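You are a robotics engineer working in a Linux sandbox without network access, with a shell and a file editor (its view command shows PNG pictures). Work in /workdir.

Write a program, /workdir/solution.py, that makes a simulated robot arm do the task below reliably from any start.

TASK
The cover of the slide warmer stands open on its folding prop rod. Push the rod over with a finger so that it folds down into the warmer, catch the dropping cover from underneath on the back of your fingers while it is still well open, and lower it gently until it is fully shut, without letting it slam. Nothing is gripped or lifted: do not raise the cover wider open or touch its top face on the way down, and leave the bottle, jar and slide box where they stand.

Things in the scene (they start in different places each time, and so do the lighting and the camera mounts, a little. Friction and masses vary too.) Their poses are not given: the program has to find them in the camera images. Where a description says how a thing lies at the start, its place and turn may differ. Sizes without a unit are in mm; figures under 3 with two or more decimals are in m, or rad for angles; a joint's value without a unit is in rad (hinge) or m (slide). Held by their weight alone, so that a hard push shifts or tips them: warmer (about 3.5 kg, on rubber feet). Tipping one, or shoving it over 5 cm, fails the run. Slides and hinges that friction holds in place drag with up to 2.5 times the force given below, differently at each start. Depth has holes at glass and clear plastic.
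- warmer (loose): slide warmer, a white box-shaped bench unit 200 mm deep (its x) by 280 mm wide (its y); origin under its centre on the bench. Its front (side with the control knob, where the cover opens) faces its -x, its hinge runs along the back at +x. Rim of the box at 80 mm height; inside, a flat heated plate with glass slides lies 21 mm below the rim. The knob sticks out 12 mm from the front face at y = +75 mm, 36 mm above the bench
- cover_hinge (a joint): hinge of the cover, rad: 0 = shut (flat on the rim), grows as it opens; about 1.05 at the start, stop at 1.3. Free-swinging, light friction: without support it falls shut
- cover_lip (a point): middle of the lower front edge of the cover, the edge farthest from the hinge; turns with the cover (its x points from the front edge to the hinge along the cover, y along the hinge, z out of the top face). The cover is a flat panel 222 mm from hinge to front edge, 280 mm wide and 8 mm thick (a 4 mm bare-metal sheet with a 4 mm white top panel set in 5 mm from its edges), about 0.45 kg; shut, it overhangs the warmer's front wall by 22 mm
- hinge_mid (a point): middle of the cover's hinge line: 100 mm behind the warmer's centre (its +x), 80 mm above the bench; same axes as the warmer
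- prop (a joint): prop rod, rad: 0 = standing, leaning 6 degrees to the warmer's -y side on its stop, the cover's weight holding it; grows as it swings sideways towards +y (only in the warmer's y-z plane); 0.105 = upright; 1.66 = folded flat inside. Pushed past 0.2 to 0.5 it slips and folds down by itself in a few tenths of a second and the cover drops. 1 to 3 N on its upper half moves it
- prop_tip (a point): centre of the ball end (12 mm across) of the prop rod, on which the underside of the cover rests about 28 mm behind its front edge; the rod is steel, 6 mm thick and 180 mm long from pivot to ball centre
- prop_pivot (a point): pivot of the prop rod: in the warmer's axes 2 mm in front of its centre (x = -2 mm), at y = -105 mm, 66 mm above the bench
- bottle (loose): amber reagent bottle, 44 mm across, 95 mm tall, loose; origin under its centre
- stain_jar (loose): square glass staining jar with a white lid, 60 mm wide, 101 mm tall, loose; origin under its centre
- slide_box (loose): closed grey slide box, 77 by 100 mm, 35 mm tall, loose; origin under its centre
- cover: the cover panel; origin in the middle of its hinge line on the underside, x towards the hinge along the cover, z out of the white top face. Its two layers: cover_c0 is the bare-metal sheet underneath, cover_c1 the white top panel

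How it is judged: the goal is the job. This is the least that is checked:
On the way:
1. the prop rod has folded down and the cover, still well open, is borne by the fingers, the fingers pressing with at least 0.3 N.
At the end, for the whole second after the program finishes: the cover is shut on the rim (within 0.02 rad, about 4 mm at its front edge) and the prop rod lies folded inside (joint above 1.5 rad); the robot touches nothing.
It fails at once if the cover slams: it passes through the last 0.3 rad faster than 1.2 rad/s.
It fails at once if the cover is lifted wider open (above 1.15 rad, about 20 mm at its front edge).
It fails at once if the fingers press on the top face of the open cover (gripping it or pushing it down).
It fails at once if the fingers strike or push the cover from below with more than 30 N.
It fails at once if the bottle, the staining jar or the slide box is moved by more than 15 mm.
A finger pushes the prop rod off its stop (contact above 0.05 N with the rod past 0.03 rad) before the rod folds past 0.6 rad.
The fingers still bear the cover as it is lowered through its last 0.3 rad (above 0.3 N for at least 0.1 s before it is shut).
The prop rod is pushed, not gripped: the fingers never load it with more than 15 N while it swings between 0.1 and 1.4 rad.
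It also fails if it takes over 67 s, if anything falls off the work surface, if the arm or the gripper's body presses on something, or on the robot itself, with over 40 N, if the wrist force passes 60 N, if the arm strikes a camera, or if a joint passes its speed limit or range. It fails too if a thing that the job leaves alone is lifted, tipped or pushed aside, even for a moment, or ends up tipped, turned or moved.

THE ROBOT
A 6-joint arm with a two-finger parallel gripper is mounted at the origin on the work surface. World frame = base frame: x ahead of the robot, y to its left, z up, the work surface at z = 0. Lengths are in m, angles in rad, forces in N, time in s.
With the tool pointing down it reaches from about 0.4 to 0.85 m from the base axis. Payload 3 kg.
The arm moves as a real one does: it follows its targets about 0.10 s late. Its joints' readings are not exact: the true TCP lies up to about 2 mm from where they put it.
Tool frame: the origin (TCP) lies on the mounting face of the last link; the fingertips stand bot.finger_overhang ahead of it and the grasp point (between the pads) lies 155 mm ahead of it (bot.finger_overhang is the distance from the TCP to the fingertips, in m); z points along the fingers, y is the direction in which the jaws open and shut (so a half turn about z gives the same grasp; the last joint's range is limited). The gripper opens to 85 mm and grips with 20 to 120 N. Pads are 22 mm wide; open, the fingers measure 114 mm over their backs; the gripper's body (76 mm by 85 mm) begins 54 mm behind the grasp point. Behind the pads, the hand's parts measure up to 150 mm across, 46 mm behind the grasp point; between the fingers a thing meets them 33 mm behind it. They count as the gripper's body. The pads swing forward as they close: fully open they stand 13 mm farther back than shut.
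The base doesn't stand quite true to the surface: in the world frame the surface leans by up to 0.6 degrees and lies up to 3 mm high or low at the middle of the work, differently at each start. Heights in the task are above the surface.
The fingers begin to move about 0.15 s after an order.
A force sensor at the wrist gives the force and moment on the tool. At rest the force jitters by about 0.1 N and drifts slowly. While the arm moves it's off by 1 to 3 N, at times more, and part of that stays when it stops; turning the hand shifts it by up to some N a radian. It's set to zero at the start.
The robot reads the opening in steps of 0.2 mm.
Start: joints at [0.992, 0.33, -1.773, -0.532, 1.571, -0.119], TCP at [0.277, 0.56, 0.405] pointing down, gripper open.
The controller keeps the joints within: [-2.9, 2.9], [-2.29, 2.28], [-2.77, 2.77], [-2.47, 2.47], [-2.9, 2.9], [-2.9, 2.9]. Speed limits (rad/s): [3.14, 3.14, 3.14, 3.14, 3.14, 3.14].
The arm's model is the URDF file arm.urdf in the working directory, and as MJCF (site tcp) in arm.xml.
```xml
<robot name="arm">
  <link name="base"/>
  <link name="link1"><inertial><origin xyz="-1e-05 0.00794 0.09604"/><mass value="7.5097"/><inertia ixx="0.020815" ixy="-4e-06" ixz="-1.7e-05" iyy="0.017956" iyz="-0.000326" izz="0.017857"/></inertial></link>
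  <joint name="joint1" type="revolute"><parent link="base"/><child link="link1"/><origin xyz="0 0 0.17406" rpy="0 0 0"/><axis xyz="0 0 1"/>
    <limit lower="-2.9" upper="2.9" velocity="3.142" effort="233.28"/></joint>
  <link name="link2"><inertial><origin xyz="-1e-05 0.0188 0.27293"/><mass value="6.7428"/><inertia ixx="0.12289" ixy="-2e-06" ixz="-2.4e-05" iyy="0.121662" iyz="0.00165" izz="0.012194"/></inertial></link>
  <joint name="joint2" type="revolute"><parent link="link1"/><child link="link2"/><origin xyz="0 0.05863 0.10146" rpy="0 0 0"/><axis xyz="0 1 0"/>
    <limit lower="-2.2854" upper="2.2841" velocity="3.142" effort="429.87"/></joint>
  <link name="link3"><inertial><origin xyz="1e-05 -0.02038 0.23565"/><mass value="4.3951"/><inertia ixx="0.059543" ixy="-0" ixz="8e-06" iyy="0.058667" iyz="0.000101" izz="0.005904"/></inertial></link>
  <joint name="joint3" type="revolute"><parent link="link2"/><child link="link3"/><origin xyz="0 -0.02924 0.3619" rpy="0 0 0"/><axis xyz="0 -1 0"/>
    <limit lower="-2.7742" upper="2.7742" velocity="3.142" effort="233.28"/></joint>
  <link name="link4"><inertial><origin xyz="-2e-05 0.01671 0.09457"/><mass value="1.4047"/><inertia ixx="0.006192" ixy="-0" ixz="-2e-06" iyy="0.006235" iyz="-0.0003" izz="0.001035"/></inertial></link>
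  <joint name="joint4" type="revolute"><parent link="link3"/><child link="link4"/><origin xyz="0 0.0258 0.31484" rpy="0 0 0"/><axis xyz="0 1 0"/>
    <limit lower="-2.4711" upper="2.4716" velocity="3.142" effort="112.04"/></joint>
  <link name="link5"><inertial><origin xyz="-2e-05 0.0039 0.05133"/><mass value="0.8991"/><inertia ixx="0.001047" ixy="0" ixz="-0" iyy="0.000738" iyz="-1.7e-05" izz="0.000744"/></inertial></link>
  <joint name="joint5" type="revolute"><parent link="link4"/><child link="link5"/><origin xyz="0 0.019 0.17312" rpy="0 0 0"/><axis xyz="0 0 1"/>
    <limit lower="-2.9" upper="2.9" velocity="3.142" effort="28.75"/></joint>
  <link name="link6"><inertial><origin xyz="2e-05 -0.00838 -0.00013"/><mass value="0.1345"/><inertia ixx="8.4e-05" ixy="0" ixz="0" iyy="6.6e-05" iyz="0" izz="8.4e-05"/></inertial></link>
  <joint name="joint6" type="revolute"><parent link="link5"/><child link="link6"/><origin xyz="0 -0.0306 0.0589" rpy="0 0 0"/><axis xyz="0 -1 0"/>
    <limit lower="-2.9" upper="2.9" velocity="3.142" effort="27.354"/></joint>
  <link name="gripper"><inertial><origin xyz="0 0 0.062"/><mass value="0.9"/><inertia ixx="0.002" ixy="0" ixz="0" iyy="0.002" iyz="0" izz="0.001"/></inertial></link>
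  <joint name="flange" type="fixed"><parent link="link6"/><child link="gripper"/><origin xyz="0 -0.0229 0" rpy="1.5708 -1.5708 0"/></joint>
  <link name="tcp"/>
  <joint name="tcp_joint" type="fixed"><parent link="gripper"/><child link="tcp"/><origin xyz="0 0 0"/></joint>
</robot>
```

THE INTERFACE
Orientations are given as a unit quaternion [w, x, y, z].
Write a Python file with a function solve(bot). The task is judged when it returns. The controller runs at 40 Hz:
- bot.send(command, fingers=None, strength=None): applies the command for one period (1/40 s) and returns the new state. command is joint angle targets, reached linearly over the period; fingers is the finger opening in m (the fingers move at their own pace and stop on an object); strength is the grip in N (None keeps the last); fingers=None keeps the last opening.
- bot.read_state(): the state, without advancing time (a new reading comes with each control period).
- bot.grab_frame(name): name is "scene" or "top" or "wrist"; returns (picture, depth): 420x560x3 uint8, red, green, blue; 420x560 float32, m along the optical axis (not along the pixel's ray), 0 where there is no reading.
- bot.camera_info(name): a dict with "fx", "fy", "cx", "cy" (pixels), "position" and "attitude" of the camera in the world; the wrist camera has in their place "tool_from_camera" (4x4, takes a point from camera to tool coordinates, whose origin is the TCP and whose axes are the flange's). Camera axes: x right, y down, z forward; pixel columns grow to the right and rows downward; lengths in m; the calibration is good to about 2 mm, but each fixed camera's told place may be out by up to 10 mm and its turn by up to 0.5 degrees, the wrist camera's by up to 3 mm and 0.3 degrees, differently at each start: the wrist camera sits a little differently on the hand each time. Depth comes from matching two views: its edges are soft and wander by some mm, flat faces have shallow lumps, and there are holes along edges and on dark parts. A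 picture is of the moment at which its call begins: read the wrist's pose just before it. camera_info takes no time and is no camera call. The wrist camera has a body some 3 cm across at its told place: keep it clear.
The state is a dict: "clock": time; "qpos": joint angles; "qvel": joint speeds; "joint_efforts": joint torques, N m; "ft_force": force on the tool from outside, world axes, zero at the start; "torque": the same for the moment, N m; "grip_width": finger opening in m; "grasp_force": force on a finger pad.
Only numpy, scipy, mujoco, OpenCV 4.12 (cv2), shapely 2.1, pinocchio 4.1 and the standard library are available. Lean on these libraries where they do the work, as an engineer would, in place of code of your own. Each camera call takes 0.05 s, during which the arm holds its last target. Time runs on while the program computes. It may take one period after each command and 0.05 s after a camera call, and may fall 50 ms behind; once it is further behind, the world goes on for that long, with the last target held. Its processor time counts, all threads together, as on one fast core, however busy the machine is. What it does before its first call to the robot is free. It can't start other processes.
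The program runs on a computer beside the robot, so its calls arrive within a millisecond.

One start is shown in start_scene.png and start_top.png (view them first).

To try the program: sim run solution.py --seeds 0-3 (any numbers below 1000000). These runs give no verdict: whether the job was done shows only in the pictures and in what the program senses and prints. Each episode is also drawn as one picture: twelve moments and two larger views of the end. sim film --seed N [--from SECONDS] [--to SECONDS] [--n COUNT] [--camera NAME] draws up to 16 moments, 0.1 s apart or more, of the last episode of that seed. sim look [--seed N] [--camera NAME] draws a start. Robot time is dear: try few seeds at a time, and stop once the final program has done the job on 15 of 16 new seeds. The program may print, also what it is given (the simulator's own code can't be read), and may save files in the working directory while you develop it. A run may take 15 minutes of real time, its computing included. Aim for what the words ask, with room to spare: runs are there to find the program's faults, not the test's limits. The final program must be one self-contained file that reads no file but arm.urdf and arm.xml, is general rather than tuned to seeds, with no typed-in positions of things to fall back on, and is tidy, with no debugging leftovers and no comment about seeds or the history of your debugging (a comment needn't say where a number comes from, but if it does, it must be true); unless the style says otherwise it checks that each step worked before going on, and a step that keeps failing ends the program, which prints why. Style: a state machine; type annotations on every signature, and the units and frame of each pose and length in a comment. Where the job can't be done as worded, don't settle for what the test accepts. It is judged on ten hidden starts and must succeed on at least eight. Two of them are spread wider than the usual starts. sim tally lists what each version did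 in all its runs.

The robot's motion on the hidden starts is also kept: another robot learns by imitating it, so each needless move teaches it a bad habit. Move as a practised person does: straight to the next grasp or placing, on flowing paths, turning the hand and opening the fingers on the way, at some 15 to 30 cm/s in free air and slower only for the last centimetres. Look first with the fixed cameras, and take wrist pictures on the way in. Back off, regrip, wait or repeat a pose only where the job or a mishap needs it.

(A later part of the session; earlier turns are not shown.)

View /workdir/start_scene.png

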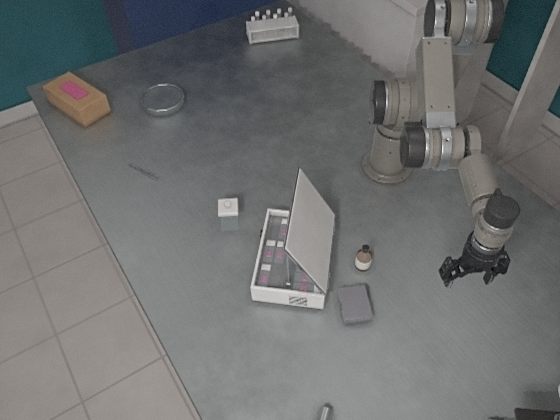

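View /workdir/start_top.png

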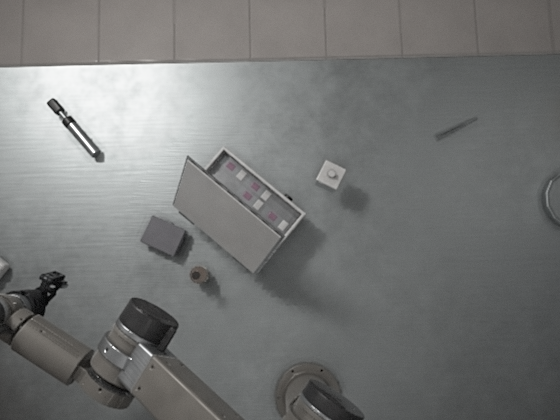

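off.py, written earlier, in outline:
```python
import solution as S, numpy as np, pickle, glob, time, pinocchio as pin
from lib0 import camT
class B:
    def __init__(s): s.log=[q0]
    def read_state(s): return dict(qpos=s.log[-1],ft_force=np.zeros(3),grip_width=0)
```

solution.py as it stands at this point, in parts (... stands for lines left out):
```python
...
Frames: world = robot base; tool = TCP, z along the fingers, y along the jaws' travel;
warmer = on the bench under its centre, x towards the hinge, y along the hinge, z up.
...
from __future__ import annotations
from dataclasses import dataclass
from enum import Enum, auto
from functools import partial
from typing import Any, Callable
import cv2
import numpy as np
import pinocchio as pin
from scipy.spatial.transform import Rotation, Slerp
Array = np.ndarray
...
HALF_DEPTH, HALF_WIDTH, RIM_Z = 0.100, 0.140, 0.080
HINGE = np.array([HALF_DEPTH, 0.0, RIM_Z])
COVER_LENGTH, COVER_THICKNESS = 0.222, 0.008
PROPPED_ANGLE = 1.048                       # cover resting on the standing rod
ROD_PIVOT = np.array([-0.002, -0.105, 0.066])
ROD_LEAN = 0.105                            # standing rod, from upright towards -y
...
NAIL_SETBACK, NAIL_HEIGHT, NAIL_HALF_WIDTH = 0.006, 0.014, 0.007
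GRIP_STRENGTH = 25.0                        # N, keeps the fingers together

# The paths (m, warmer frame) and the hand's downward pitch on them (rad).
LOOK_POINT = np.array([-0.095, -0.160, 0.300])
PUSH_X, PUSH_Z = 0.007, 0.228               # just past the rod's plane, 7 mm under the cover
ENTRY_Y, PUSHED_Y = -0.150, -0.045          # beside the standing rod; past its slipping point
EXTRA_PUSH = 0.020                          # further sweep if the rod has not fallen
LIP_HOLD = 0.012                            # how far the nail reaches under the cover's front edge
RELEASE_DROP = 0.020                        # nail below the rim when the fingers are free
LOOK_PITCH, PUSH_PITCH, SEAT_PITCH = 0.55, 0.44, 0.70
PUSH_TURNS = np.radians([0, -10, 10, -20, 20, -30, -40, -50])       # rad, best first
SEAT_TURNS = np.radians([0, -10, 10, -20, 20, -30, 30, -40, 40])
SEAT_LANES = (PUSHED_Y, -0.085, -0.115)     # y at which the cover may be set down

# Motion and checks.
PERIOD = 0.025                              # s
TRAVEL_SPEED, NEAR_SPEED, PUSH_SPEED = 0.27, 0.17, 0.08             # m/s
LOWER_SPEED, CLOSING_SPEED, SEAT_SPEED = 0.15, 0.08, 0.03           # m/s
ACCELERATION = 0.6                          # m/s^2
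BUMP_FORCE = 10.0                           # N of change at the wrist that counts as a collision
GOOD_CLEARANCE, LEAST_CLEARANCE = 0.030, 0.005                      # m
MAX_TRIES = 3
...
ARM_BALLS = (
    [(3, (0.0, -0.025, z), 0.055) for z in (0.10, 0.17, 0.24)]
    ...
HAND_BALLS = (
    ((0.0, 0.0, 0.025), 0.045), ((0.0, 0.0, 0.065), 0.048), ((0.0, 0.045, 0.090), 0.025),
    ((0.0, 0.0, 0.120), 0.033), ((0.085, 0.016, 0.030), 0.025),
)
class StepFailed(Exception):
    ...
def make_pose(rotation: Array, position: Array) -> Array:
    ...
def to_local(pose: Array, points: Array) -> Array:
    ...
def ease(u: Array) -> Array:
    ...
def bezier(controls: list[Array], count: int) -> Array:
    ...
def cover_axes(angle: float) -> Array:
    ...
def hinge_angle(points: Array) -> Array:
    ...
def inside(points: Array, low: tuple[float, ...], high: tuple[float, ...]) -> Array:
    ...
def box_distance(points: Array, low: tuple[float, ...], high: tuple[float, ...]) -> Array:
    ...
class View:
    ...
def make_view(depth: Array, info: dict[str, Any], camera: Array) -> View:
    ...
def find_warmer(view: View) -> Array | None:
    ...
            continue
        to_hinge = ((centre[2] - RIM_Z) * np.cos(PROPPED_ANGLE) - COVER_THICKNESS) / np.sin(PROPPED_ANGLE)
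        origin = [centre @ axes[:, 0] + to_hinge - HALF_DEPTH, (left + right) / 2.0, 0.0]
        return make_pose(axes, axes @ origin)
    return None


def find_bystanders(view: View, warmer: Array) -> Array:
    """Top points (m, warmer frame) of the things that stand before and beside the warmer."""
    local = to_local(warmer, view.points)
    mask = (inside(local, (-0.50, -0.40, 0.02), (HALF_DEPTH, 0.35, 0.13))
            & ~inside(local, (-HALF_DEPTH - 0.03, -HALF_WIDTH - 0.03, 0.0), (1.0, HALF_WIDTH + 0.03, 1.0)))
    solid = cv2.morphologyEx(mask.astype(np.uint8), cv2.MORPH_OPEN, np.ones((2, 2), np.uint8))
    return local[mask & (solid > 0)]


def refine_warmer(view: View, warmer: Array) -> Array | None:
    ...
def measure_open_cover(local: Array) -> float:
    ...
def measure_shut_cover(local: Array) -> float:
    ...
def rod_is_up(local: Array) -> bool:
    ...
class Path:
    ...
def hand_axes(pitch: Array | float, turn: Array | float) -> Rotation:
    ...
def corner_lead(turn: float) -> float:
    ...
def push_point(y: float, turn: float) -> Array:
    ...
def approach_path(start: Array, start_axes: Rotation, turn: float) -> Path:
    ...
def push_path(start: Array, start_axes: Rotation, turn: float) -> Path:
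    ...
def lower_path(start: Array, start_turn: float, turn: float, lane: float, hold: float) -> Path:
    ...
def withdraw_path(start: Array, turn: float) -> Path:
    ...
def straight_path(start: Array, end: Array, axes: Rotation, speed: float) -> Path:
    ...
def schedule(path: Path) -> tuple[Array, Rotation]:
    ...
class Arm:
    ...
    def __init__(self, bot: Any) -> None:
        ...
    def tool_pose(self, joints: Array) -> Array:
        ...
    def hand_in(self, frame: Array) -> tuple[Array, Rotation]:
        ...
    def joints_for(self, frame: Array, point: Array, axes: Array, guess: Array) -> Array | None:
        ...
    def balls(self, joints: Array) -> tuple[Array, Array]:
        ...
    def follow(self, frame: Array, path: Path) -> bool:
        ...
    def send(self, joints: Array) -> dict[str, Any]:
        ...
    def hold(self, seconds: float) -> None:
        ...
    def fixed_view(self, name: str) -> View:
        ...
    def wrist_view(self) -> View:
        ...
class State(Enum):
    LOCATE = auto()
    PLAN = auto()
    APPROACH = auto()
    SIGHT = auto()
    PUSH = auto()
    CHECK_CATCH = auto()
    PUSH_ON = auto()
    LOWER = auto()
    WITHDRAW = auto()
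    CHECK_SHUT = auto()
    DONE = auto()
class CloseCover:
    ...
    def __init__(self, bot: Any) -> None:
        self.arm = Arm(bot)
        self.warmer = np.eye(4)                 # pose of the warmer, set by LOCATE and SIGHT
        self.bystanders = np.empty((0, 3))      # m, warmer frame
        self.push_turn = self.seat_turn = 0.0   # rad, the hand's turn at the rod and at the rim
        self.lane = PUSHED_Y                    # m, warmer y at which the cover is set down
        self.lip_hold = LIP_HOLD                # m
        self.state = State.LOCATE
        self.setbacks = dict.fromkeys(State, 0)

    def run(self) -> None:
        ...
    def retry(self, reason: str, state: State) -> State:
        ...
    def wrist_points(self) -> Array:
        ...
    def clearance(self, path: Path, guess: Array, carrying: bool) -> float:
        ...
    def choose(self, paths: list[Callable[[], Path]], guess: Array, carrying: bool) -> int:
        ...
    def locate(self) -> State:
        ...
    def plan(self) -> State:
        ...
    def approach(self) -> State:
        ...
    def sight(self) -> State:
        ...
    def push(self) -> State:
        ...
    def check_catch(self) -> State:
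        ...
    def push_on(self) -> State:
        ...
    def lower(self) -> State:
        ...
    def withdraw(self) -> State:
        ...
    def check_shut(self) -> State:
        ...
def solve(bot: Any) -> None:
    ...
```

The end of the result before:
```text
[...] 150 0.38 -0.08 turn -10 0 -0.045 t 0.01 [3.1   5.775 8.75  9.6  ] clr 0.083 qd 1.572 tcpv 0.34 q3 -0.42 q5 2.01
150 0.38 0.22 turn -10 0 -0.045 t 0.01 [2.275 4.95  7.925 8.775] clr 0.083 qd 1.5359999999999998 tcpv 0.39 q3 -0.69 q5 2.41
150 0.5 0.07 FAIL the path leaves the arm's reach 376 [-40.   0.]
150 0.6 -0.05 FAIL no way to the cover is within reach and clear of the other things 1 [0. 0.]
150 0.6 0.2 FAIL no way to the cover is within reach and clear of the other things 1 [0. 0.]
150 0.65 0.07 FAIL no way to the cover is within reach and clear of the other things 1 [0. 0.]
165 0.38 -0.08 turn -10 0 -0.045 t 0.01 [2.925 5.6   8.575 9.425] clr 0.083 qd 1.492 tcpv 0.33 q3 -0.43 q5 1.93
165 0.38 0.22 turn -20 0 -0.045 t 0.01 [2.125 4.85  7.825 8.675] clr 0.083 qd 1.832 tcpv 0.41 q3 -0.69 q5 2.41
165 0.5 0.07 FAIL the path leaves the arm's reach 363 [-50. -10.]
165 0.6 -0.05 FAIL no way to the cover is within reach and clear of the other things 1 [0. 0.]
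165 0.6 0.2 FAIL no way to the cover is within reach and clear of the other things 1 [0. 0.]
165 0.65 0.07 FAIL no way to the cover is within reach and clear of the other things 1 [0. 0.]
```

```bash
cd /workdir; sed -i 's/^RELEASE_DROP = 0.020/RELEASE_DROP = 0.032/' solution.py
cat > dbg_tail.py <<'E'

import pickle as _pk, time as _t
class _Spy:
    def __init__(s,bot): s.b=bot; s.log=[]; s.pics=[]; s.finger_overhang=bot.finger_overhang; s.c=None
    def read_state(s): return s.b.read_state()
    def camera_info(s,n): return s.b.camera_info(n)
    def grab_frame(s,n):
        st=s.b.read_state(); f=s.b.grab_frame(n); s.pics.append((s.c.state.name,n,st,f,s.b.camera_info(n))); return f
    def send(s,q,**k):
        st=s.b.send(q,**k); s.log.append((s.c.state.name,q.copy(),st)); return st
def solve(bot):
    s=_Spy(bot); c=CloseCover(s); s.c=c
    _hook(c)
    c.run()
    W=c.warmer; t0={}
    for n,q,st in s.log: t0.setdefault(n,round(st['clock'],2))
    print('W',W[:3,3].round(3),round(np.degrees(np.arctan2(W[1,0],W[0,0]))),{k:(np.round(v,3) if np.ndim(v)==0 else v) for k,v in vars(c).items() if k not in('arm','warmer','bystanders','state','setbacks')},t0)
    _pk.dump(dict(log=s.log,pics=s.pics,W=W),open(f'data/r{_t.time_ns()}.pk','wb'))
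def _hook(c): pass
E
cat > an.py <<'E'
import sys; from off import *
d=pickle.load(open(sorted(glob.glob('data/r*.pk'))[int(sys.argv[1]) if len(sys.argv)>1 else -1],'rb'));A=S.Arm(B());W=d['W'];f0=None
def nail(q): T=np.linalg.inv(W)@A.tool_pose(q); return T[:3,3]+T[:3,:3]@A.nail
np.set_printoptions(precision=1)
for k,(n,q,s) in enumerate(d['log']):
    if n=='APPROACH': f0=s['ft_force'];continue
    if k%3==0: p=nail(s['qpos']);print(n,round(s['clock'],2),p*1e3,'th',round(S.hinge_angle(p),3),'lag',(nail(q)-p)*1e3,'F',(s['ft_force']-f0)@W[:3,:3],round(s['grasp_force'],1),round(s['grip_width']*1e3,1))
E
cat solution.py dbg_tail.py > dbg.py; sim run dbg.py --seeds 0; python3 an.py
```

```text
seed 0: ran (13.57 s, 0.12 s of it while the program computed)
  peaks (forces smoothed over 0.04 s; joint_speed as a share of its limit): {'wrist_N': 29.87, 'joint_speed': 0.25}
  printed:
    Rod folded; cover caught at 0.99 rad
    LOWER: the fingertips met the rim; trying again
    LOWER: the fingertips met the rim; trying again
    Cover shut (0.003 rad)
    W [ 0.438 -0.047  0.003] 86 {'push_turn': np.float64(0.0), 'seat_turn': np.float64(0.0), 'lane': np.float64(-0.115), 'lip_hold': np.float64(0.004)} {'APPROACH': 0.19, 'PUSH': 3.92, 'LOWER': 6.57, 'WITHDRAW': 11.39}
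seed 0 drawn, picture: /workdir/pics/film_11_0.png
1 run
PUSH 3.92 [ -88.4 -166.2  299.5] th 0.862 lag [ 0.  -0.3 -2.2] F [ 0.   0.2 -0.4] 0.0 0.0
PUSH 3.99 [ -88.4 -166.3  298.5] th 0.859 lag [ 1.2 -0.2 -2.8] F [0.4 0.4 0.6] 0.0 0.0
PUSH 4.07 [ -88.2 -166.3  296.5] th 0.855 lag [ 3.4 -0.2 -3.9] F [-0.3  0.2  1.5] 0.0 0.0
PUSH 4.14 [ -87.7 -166.1  292.2] th 0.847 lag [ 7.8 -0.3 -5.6] F [-1.3  0.2  0.6] 0.0 0.0
PUSH 4.22 [ -85.  -165.8  284.9] th 0.836 lag [12.7 -0.5 -6.3] F [-1.6  0.1  1.5] 0.0 0.0
PUSH 4.29 [ -78.7 -165.6  276.2] th 0.832 lag [15.7 -0.6 -6.3] F [-0.4  0.8  0.5] 0.0 0.0
PUSH 4.37 [ -70.2 -165.6  267.9] th 0.835 lag [17.1 -0.5 -6. ] F [ 0.   1.2 -0.2] 0.0 0.0
PUSH 4.44 [ -60.6 -165.5  260. ] th 0.842 lag [17.8 -0.5 -5.6] F [-0.4  0.3 -0.1] 0.0 0.0
PUSH 4.52 [ -50.4 -165.5  253.9] th 0.858 lag [18.3 -0.3 -6.4] F [-0.   0.1 -0.7] 0.0 0.0
PUSH 4.59 [ -39.5 -165.5  249.3] th 0.882 lag [17.6  0.  -7.8] F [-0.2 -0.3 -0.8] 0.0 0.0
PUSH 4.67 [ -28.2 -165.5  244.4] th 0.908 lag [14.3  0.5 -7.1] F [-1.2 -0.  -0.4] 0.0 0.0
PUSH 4.74 [ -18.4 -165.   239.6] th 0.933 lag [10.3  0.6 -5.1] F [-0.  -0.   0.3] 0.0 0.0
PUSH 4.82 [ -11.  -164.5  235.7] th 0.951 lag [ 8.4  1.  -3.7] F [-0.2  0.1  0.1] 0.0 0.0
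PUSH 4.89 [  -4.9 -163.6  230.6] th 0.962 lag [ 7.4  1.8 -0.8] F [-0.4 -0.1  1. ] 0.0 0.0
PUSH 4.97 [   0.8 -161.5  226.3] th 0.975 lag [5.5 4.  2. ] F [ 0.1 -0.3  0.3] 0.0 0.0
PUSH 5.04 [   4.9 -158.   224.4] th 0.988 lag [2.1 6.4 3.6] F [-0.2  0.1 -0.3] 0.0 0.0
PUSH 5.12 [   7.4 -152.9  224. ] th 1.0 lag [-0.4  7.4  4. ] F [-0.3  1.  -0.4] 0.0 0.0
PUSH 5.19 [  10.1 -147.7  225.2] th 1.016 lag [-3.1  8.1  2.8] F [-1.2  0.5 -0.1] 0.0 0.0
PUSH 5.27 [  11.2 -142.3  226.6] th 1.026 lag [-4.2  8.7  1.4] F [-0.7 -0.6  0.4] 0.0 0.0
PUSH 5.34 [  10.6 -136.   227.1] th 1.025 lag [-3.6  8.4  0.9] F [ 0.1 -0.1  0.5] 0.1 0.0
PUSH 5.42 [   9.7 -129.8  227.5] th 1.021 lag [-2.6  8.3  0.5] F [ 0.7  0.2 -0.5] 0.2 0.0
PUSH 5.49 [   8.8 -123.7  227.7] th 1.018 lag [-1.8  8.1  0.3] F [-0.3  0.1  0.9] 0.2 0.0
PUSH 5.57 [   8.1 -117.6  227.9] th 1.015 lag [-1.1  8.   0.1] F [-0.4  0.4  0.8] 0.1 0.0
PUSH 5.64 [   7.6 -111.5  228. ] th 1.013 lag [-0.6  7.9  0. ] F [-0.1  0.8  0.2] 0.1 0.0
PUSH 5.72 [   7.2 -105.6  228. ] th 1.011 lag [-0.2  8.  -0. ] F [-0.8 -0.1  0.7] 0.0 0.0
PUSH 5.79 [  6.9 -99.7 228.1] th 1.01 lag [ 0.1  8.2 -0.1] F [-0.9 -0.1  0.8] 0.0 0.0
PUSH 5.87 [  6.7 -94.  228.2] th 1.009 lag [ 0.3  8.4 -0.2] F [-0.8  0.   0.4] 0.0 0.0
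PUSH 5.94 [  6.5 -88.2 228.3] th 1.008 lag [ 0.6  8.6 -0.3] F [ 0.1 -0.4  0.6] 0.0 0.0
PUSH 6.02 [  6.2 -82.5 228.4] th 1.007 lag [ 0.8  9.  -0.4] F [-0.  -0.2  0.8] 0.0 0.0
PUSH 6.09 [  6.5 -76.1 228.3] th 1.008 lag [ 0.5  8.5 -0.3] F [ 0.3 -0.   0.3] 0.0 0.0
PUSH 6.17 [  6.5 -69.9 228.2] th 1.008 lag [ 0.5  8.3 -0.2] F [-1.7  0.3  0.4] 0.4 -0.0
PUSH 6.24 [  6.6 -63.8 228.2] th 1.008 lag [ 0.4  8.2 -0.2] F [-1.4 -0.4 -0.2] 0.7 -0.0
PUSH 6.32 [  6.7 -57.6 228.1] th 1.009 lag [ 0.3  7.7 -0.1] F [-1.9 -0.3  0.1] 0.7 -0.0
PUSH 6.39 [  6.8 -51.9 228.1] th 1.009 lag [ 0.2  5.5 -0.1] F [-1.5 -0.7 -0.6] 0.7 -0.0
PUSH 6.47 [  6.8 -47.9 228.1] th 1.009 lag [ 0.2  2.8 -0.1] F [-1.7 -0.4 -0.5] 0.8 -0.0
LOWER 6.59 [  6.9 -45.4 228.1] th 1.009 lag [-0.2  0.4 -0.3] F [-1.4 -1.  -0.7] 0.8 -0.0
LOWER 6.67 [  6.6 -45.  228. ] th 1.008 lag [-1.9 -0.  -1.3] F [-0.6 -0.9 -0.5] 0.5 -0.0
LOWER 6.74 [  5.4 -44.4 227.6] th 1.001 lag [-5.7 -1.1 -3. ] F [-0.2 -0.5 -0.4] 0.4 -0.0
LOWER 6.82 [  2.3 -43.  226.5] th 0.983 lag [-11.2  -3.9  -4. ] F [ 0.5  0.2 -0.2] 0.3 -0.0
LOWER 6.89 [ -4.4 -42.9 223. ] th 0.94 lag [-15.1  -6.5  -2.2] F [0.1 1.1 0. ] 0.4 -0.0
LOWER 6.97 [-14.7 -45.8 221.1] th 0.888 lag [-15.6  -6.8  -1.7] F [-0.5  1.4 -1.7] 0.8 -0.0
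LOWER 7.04 [-25.8 -49.7 219.6] th 0.837 lag [-14.8  -6.5  -2.2] F [-0.7  0.9 -0.3] 0.5 -0.0
LOWER 7.12 [-36.8 -53.9 217.7] th 0.789 lag [-13.9  -6.5  -3.2] F [ 0.5  1.4 -0.1] 0.5 -0.0
LOWER 7.19 [-47.3 -58.3 215. ] th 0.742 lag [-12.8  -6.6  -4.7] F [0.1 1.2 0.4] 0.5 -0.0
LOWER 7.27 [-57.  -63.  211.1] th 0.696 lag [-11.3  -6.8  -6.7] F [ 0.3  2.  -1. ] 0.5 -0.0
LOWER 7.34 [-65.7 -68.  205.7] th 0.649 lag [-8.9 -7.  -9. ] F [-1.  -0.1 -0.3] 0.5 -0.0
LOWER 7.42 [-72.6 -73.1 198.5] th 0.602 lag [ -7.3  -7.2 -10.2] F [-0.3  2.5 -0.1] 0.6 -0.0
LOWER 7.49 [-78.3 -78.3 190.5] th 0.555 lag [ -6.5  -7.3 -10.7] F [-0.2  1.8  0.3] 0.6 -0.0
LOWER 7.57 [-83.6 -83.5 182. ] th 0.507 lag [ -5.4  -7.  -10.5] F [-0.3  1.3 -1.5] 0.6 -0.0
LOWER 7.64 [-88.6 -88.3 173.7] th 0.461 lag [-4.  -6.5 -9.9] F [-1.1  1.9 -1.2] 0.6 -0.0
LOWER 7.72 [-93.  -92.6 165.9] th 0.419 lag [-2.4 -5.8 -9.1] F [-0.1  1.7 -1.3] 0.7 -0.0
LOWER 7.79 [-97.  -96.5 159. ] th 0.381 lag [-0.8 -5.  -8.6] F [ 0.   1.5 -0.9] 0.7 -0.0
LOWER 7.87 [-100.7 -100.1  152.8] th 0.348 lag [ 0.9 -3.9 -8.3] F [-0.3  1.3 -0.7] 0.7 -0.0
LOWER 7.94 [-104.1 -103.4  147.5] th 0.319 lag [ 2.6 -2.8 -8.4] F [-0.4  1.8 -0.5] 0.7 -0.0
LOWER 8.02 [-107.3 -106.6  142.7] th 0.294 lag [ 4.3 -1.7 -9. ] F [-1.3  1.7 -1.3] 0.6 -0.0
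LOWER 8.09 [-110.3 -109.5  138.1] th 0.269 lag [  5.9  -0.6 -10. ] F [-0.6  1.5 -0.3] 0.7 -0.0
LOWER 8.17 [-112.2 -111.3  132.6] th 0.243 lag [  6.5  -0.3 -10.2] F [-1.3  1.4 -0.1] 0.5 -0.0
LOWER 8.24 [-113.4 -112.9  126.9] th 0.216 lag [  6.6  -0.  -10.2] F [-0.6  1.9 -0.8] 0.8 -0.0
LOWER 8.32 [-114.6 -114.2  121.1] th 0.189 lag [  6.9   0.3 -10.3] F [-1.1  2.  -1. ] 0.8 -0.0
LOWER 8.39 [-115.6 -115.4  115.3] th 0.162 lag [  7.1   0.7 -10.3] F [-1.   1.8 -0.4] 0.8 -0.0
LOWER 8.47 [-116.4 -116.2  109.4] th 0.135 lag [  7.3   1.2 -10.3] F [-0.8  2.4 -1.2] 0.8 -0.0
LOWER 8.54 [-116.9 -116.6  103.5] th 0.108 lag [ 7.4  1.6 -9.6] F [-2.3  1.9 -1.2] 1.2 -0.0
LOWER 8.62 [-116.7 -116.5   97.8] th 0.082 lag [ 6.9  1.5 -8.1] F [-10.9  -0.8  -1.4] 3.6 -0.0
LOWER 8.69 [-116.6 -116.5   93.1] th 0.061 lag [ 6.7  1.5 -7.1] F [-9.6 -0.4 -1.3] 3.6 -0.0
LOWER 8.77 [-116.7 -116.6   89.2] th 0.043 lag [ 6.7  1.6 -6.3] F [-9.3 -1.  -1.6] 3.6 -0.0
LOWER 8.84 [-116.4 -116.7   86.2] th 0.029 lag [ 6.4  1.7 -5.8] F [-3.4  4.2 20.6] 8.2 0.0
LOWER 8.92 [-117.  -117.6   84.8] th 0.022 lag [ 7.   2.6 -1.9] F [-7.   9.4 31.6] 12.8 0.0
LOWER 8.99 [-117.  -117.5   84.6] th 0.021 lag [7.3 2.5 5. ] F [-6.7 -1.2 -1.6] 3.1 -0.0
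LOWER 9.07 [-116.5 -116.9   85.3] th 0.024 lag [6.8 1.9 4.3] F [-10.1  -7.2  -1.8] 4.8 -0.0
LOWER 9.14 [-116.  -116.2   86. ] th 0.028 lag [6.2 1.2 3.6] F [-8.3 -7.1 -1.8] 4.3 -0.0
LOWER 9.22 [-115.9 -116.1   86.2] th 0.029 lag [6.1 1.1 3.3] F [-8.9 -7.9 -1.9] 4.3 -0.0
LOWER 9.29 [-115.9 -116.    86.3] th 0.029 lag [5.9 1.  2. ] F [-8.6 -8.1 -2. ] 4.2 -0.0
LOWER 9.37 [-115.9 -116.    86.3] th 0.029 lag [ 5.1  1.  -1. ] F [-8.7 -8.1 -1.9] 4.2 -0.0
LOWER 9.44 [-115.9 -116.    86.1] th 0.028 lag [ 3.9  1.  -3.6] F [-9.1 -8.6  0.6] 4.5 -0.0
LOWER 9.52 [-115.7 -115.8   84.2] th 0.019 lag [ 2.8  0.8 -3.9] F [-7.1 -6.1 -1.5] 3.5 -0.0
LOWER 9.59 [-115.8 -115.8   81.9] th 0.009 lag [ 2.2  0.8 -3.9] F [-6.9 -0.6  7.4] 3.3 -0.0
LOWER 9.67 [-115.5 -115.3   80. ] th -0.0 lag [3.6 0.3 2.6] F [ 0.   0.8 -0.8] 0.0 -0.0
LOWER 9.74 [-115.5 -115.3   80.2] th 0.001 lag [5.  0.3 6.1] F [-0.2  1.8 -1.5] 0.0 -0.0
LOWER 9.82 [-114.9 -115.9   82.5] th 0.012 lag [4.5 0.9 3.8] F [-5.9  3.8 -2. ] 3.2 -0.0
LOWER 9.89 [-114.6 -115.9   83.9] th 0.018 lag [4.2 0.9 2.4] F [-8.1  2.3 -1.9] 4.1 -0.0
LOWER 9.97 [-114.6 -115.9   84.3] th 0.02 lag [4.1 0.9 1.8] F [-8.5  2.8 -2.1] 4.2 -0.0
LOWER 10.04 [-114.6 -115.9   84.3] th 0.02 lag [ 3.6  0.9 -0.1] F [-8.5  2.6 -1.7] 4.2 -0.0
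LOWER 10.12 [-114.6 -115.9   84.3] th 0.02 lag [ 2.1  0.9 -2.4] F [-8.6  2.3 -1.7] 4.2 -0.0
LOWER 10.19 [-114.5 -115.9   84. ] th 0.019 lag [ 0.5  0.9 -4. ] F [-8.8  1.6 -0.5] 4.5 -0.0
LOWER 10.27 [-114.2 -115.4   82.2] th 0.01 lag [-1.3  0.4 -3.9] F [-10.8  -6.5  -1.6] 5.0 -0.0
LOWER 10.34 [-113.6 -114.6   79.9] th -0.001 lag [-3.2 -0.4 -3.4] F [-4.7 -0.3  1.1] 1.6 -0.0
LOWER 10.42 [-113.1 -113.7   77.2] th -0.013 lag [-4.6 -1.3 -2.8] F [0.3 0.5 0.8] 0.0 -0.0
LOWER 10.49 [-113.6 -113.9   74.8] th -0.024 lag [-4.2 -1.1 -2.7] F [-0.5  0.1  0.3] 0.0 -0.0
LOWER 10.57 [-114.2 -114.6   72.8] th -0.033 lag [-3.5 -0.4 -2.9] F [-0.4  0.3  0.4] 0.0 -0.0
LOWER 10.64 [-115.  -114.9   70.6] th -0.044 lag [-2.6 -0.1 -3. ] F [-0.9  0.1  0.2] 0.0 -0.0
LOWER 10.72 [-116.1 -115.3   68.6] th -0.053 lag [-1.4  0.3 -3.2] F [-0.3  0.3  1. ] 0.0 -0.0
LOWER 10.79 [-116.9 -115.7   66.7] th -0.061 lag [-0.4  0.7 -3.5] F [-0.7  1.1  0.5] 0.0 -0.0
LOWER 10.87 [-117.6 -116.2   64.8] th -0.07 lag [ 0.5  1.2 -3.8] F [-0.4  0.7  0.2] 0.0 -0.0
LOWER 10.94 [-118.2 -116.8   62.9] th -0.078 lag [ 1.2  1.8 -4.2] F [-0.3  0.1  0.1] 0.0 -0.0
LOWER 11.02 [-118.5 -117.2   61. ] th -0.087 lag [ 1.8  2.2 -4.6] F [-0.5 -0.   0.8] 0.0 -0.0
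LOWER 11.09 [-118.1 -116.5   58.3] th -0.099 lag [ 1.6  1.6 -4.1] F [-0.6  0.2  0.2] 0.0 -0.0
LOWER 11.17 [-117.6 -115.9   55.6] th -0.112 lag [ 1.4  0.9 -3.6] F [0.3 1.1 0.1] 0.0 -0.0
LOWER 11.24 [-117.3 -115.5   53.1] th -0.123 lag [ 1.5  0.5 -3.3] F [0.3 0.4 0.2] 0.0 -0.0
LOWER 11.32 [-117.1 -115.1   50.7] th -0.134 lag [ 1.4  0.1 -2.4] F [-0.5  0.8  0.2] 0.0 -0.0
WITHDRAW 11.39 [-116.9 -114.8   48.9] th -0.142 lag [ 1.1 -0.2 -0.7] F [-0.1  0.4  0.1] 0.0 -0.0
WITHDRAW 11.47 [-116.8 -114.7   48.2] th -0.145 lag [-0.6 -0.3  0.4] F [-0.   0.5 -0.2] 0.0 -0.0
WITHDRAW 11.54 [-116.8 -114.6   48. ] th -0.147 lag [-4.6 -0.4  1.8] F [0.  0.2 0.1] 0.0 -0.0
WITHDRAW 11.62 [-118.7 -114.4   48.3] th -0.144 lag [-9.9 -0.6  4.3] F [ 0.4  0.8 -0. ] 0.0 -0.0
WITHDRAW 11.69 [-125.1 -114.2   50.8] th -0.129 lag [-13.3  -0.8   7.1] F [-0.5  0.7  0.8] 0.0 -0.0
WITHDRAW 11.77 [-133.9 -114.3   54.9] th -0.107 lag [-14.4  -0.7  10.9] F [-0.7  0.4  0.4] 0.0 -0.0
WITHDRAW 11.84 [-143.1 -113.7   59.6] th -0.084 lag [-13.6  -1.3  15.7] F [-0.9  0.7  0.6] 0.0 -0.0
WITHDRAW 11.92 [-151.3 -113.    66.4] th -0.054 lag [-11.9  -2.   19.2] F [-0.5 -0.6  0.4] 0.0 -0.0
WITHDRAW 11.99 [-158.4 -113.2   75.9] th -0.016 lag [-8.9 -1.8 18.3] F [-0.4  0.2  0.2] 0.0 -0.0
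WITHDRAW 12.07 [-163.5 -113.3   84.8] th 0.018 lag [-5.9 -1.7 15. ] F [-0.5  0.   0.4] 0.0 -0.0
WITHDRAW 12.14 [-166.6 -113.4   91.3] th 0.042 lag [-3.8 -1.6 11. ] F [-0.4 -0.1 -0. ] 0.0 -0.0
WITHDRAW 12.22 [-168.3 -113.7   96.1] th 0.06 lag [-2.3 -1.3  7. ] F [-0.5  0.3  0.9] 0.0 -0.0
```

```bash
cd /workdir; sim film --seed 0 --from 7.6 --to 10.6 --n 12 --camera wrist
```

View /workdir/pics/film_11_0.png

```text
picture: /workdir/pics/part_0_0.png
```

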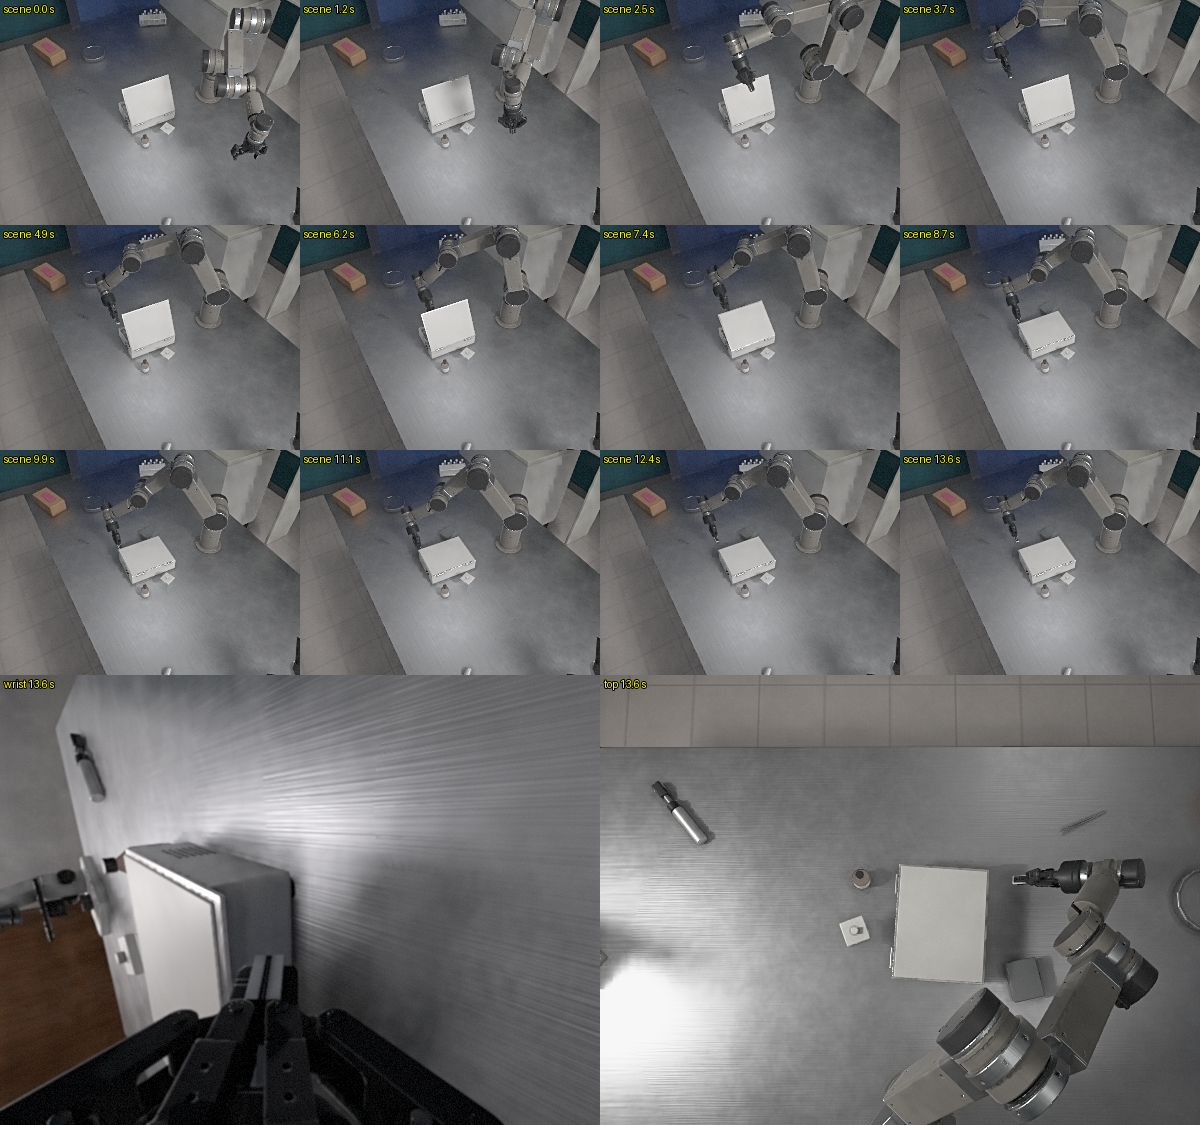

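View /workdir/pics/part_0_0.png

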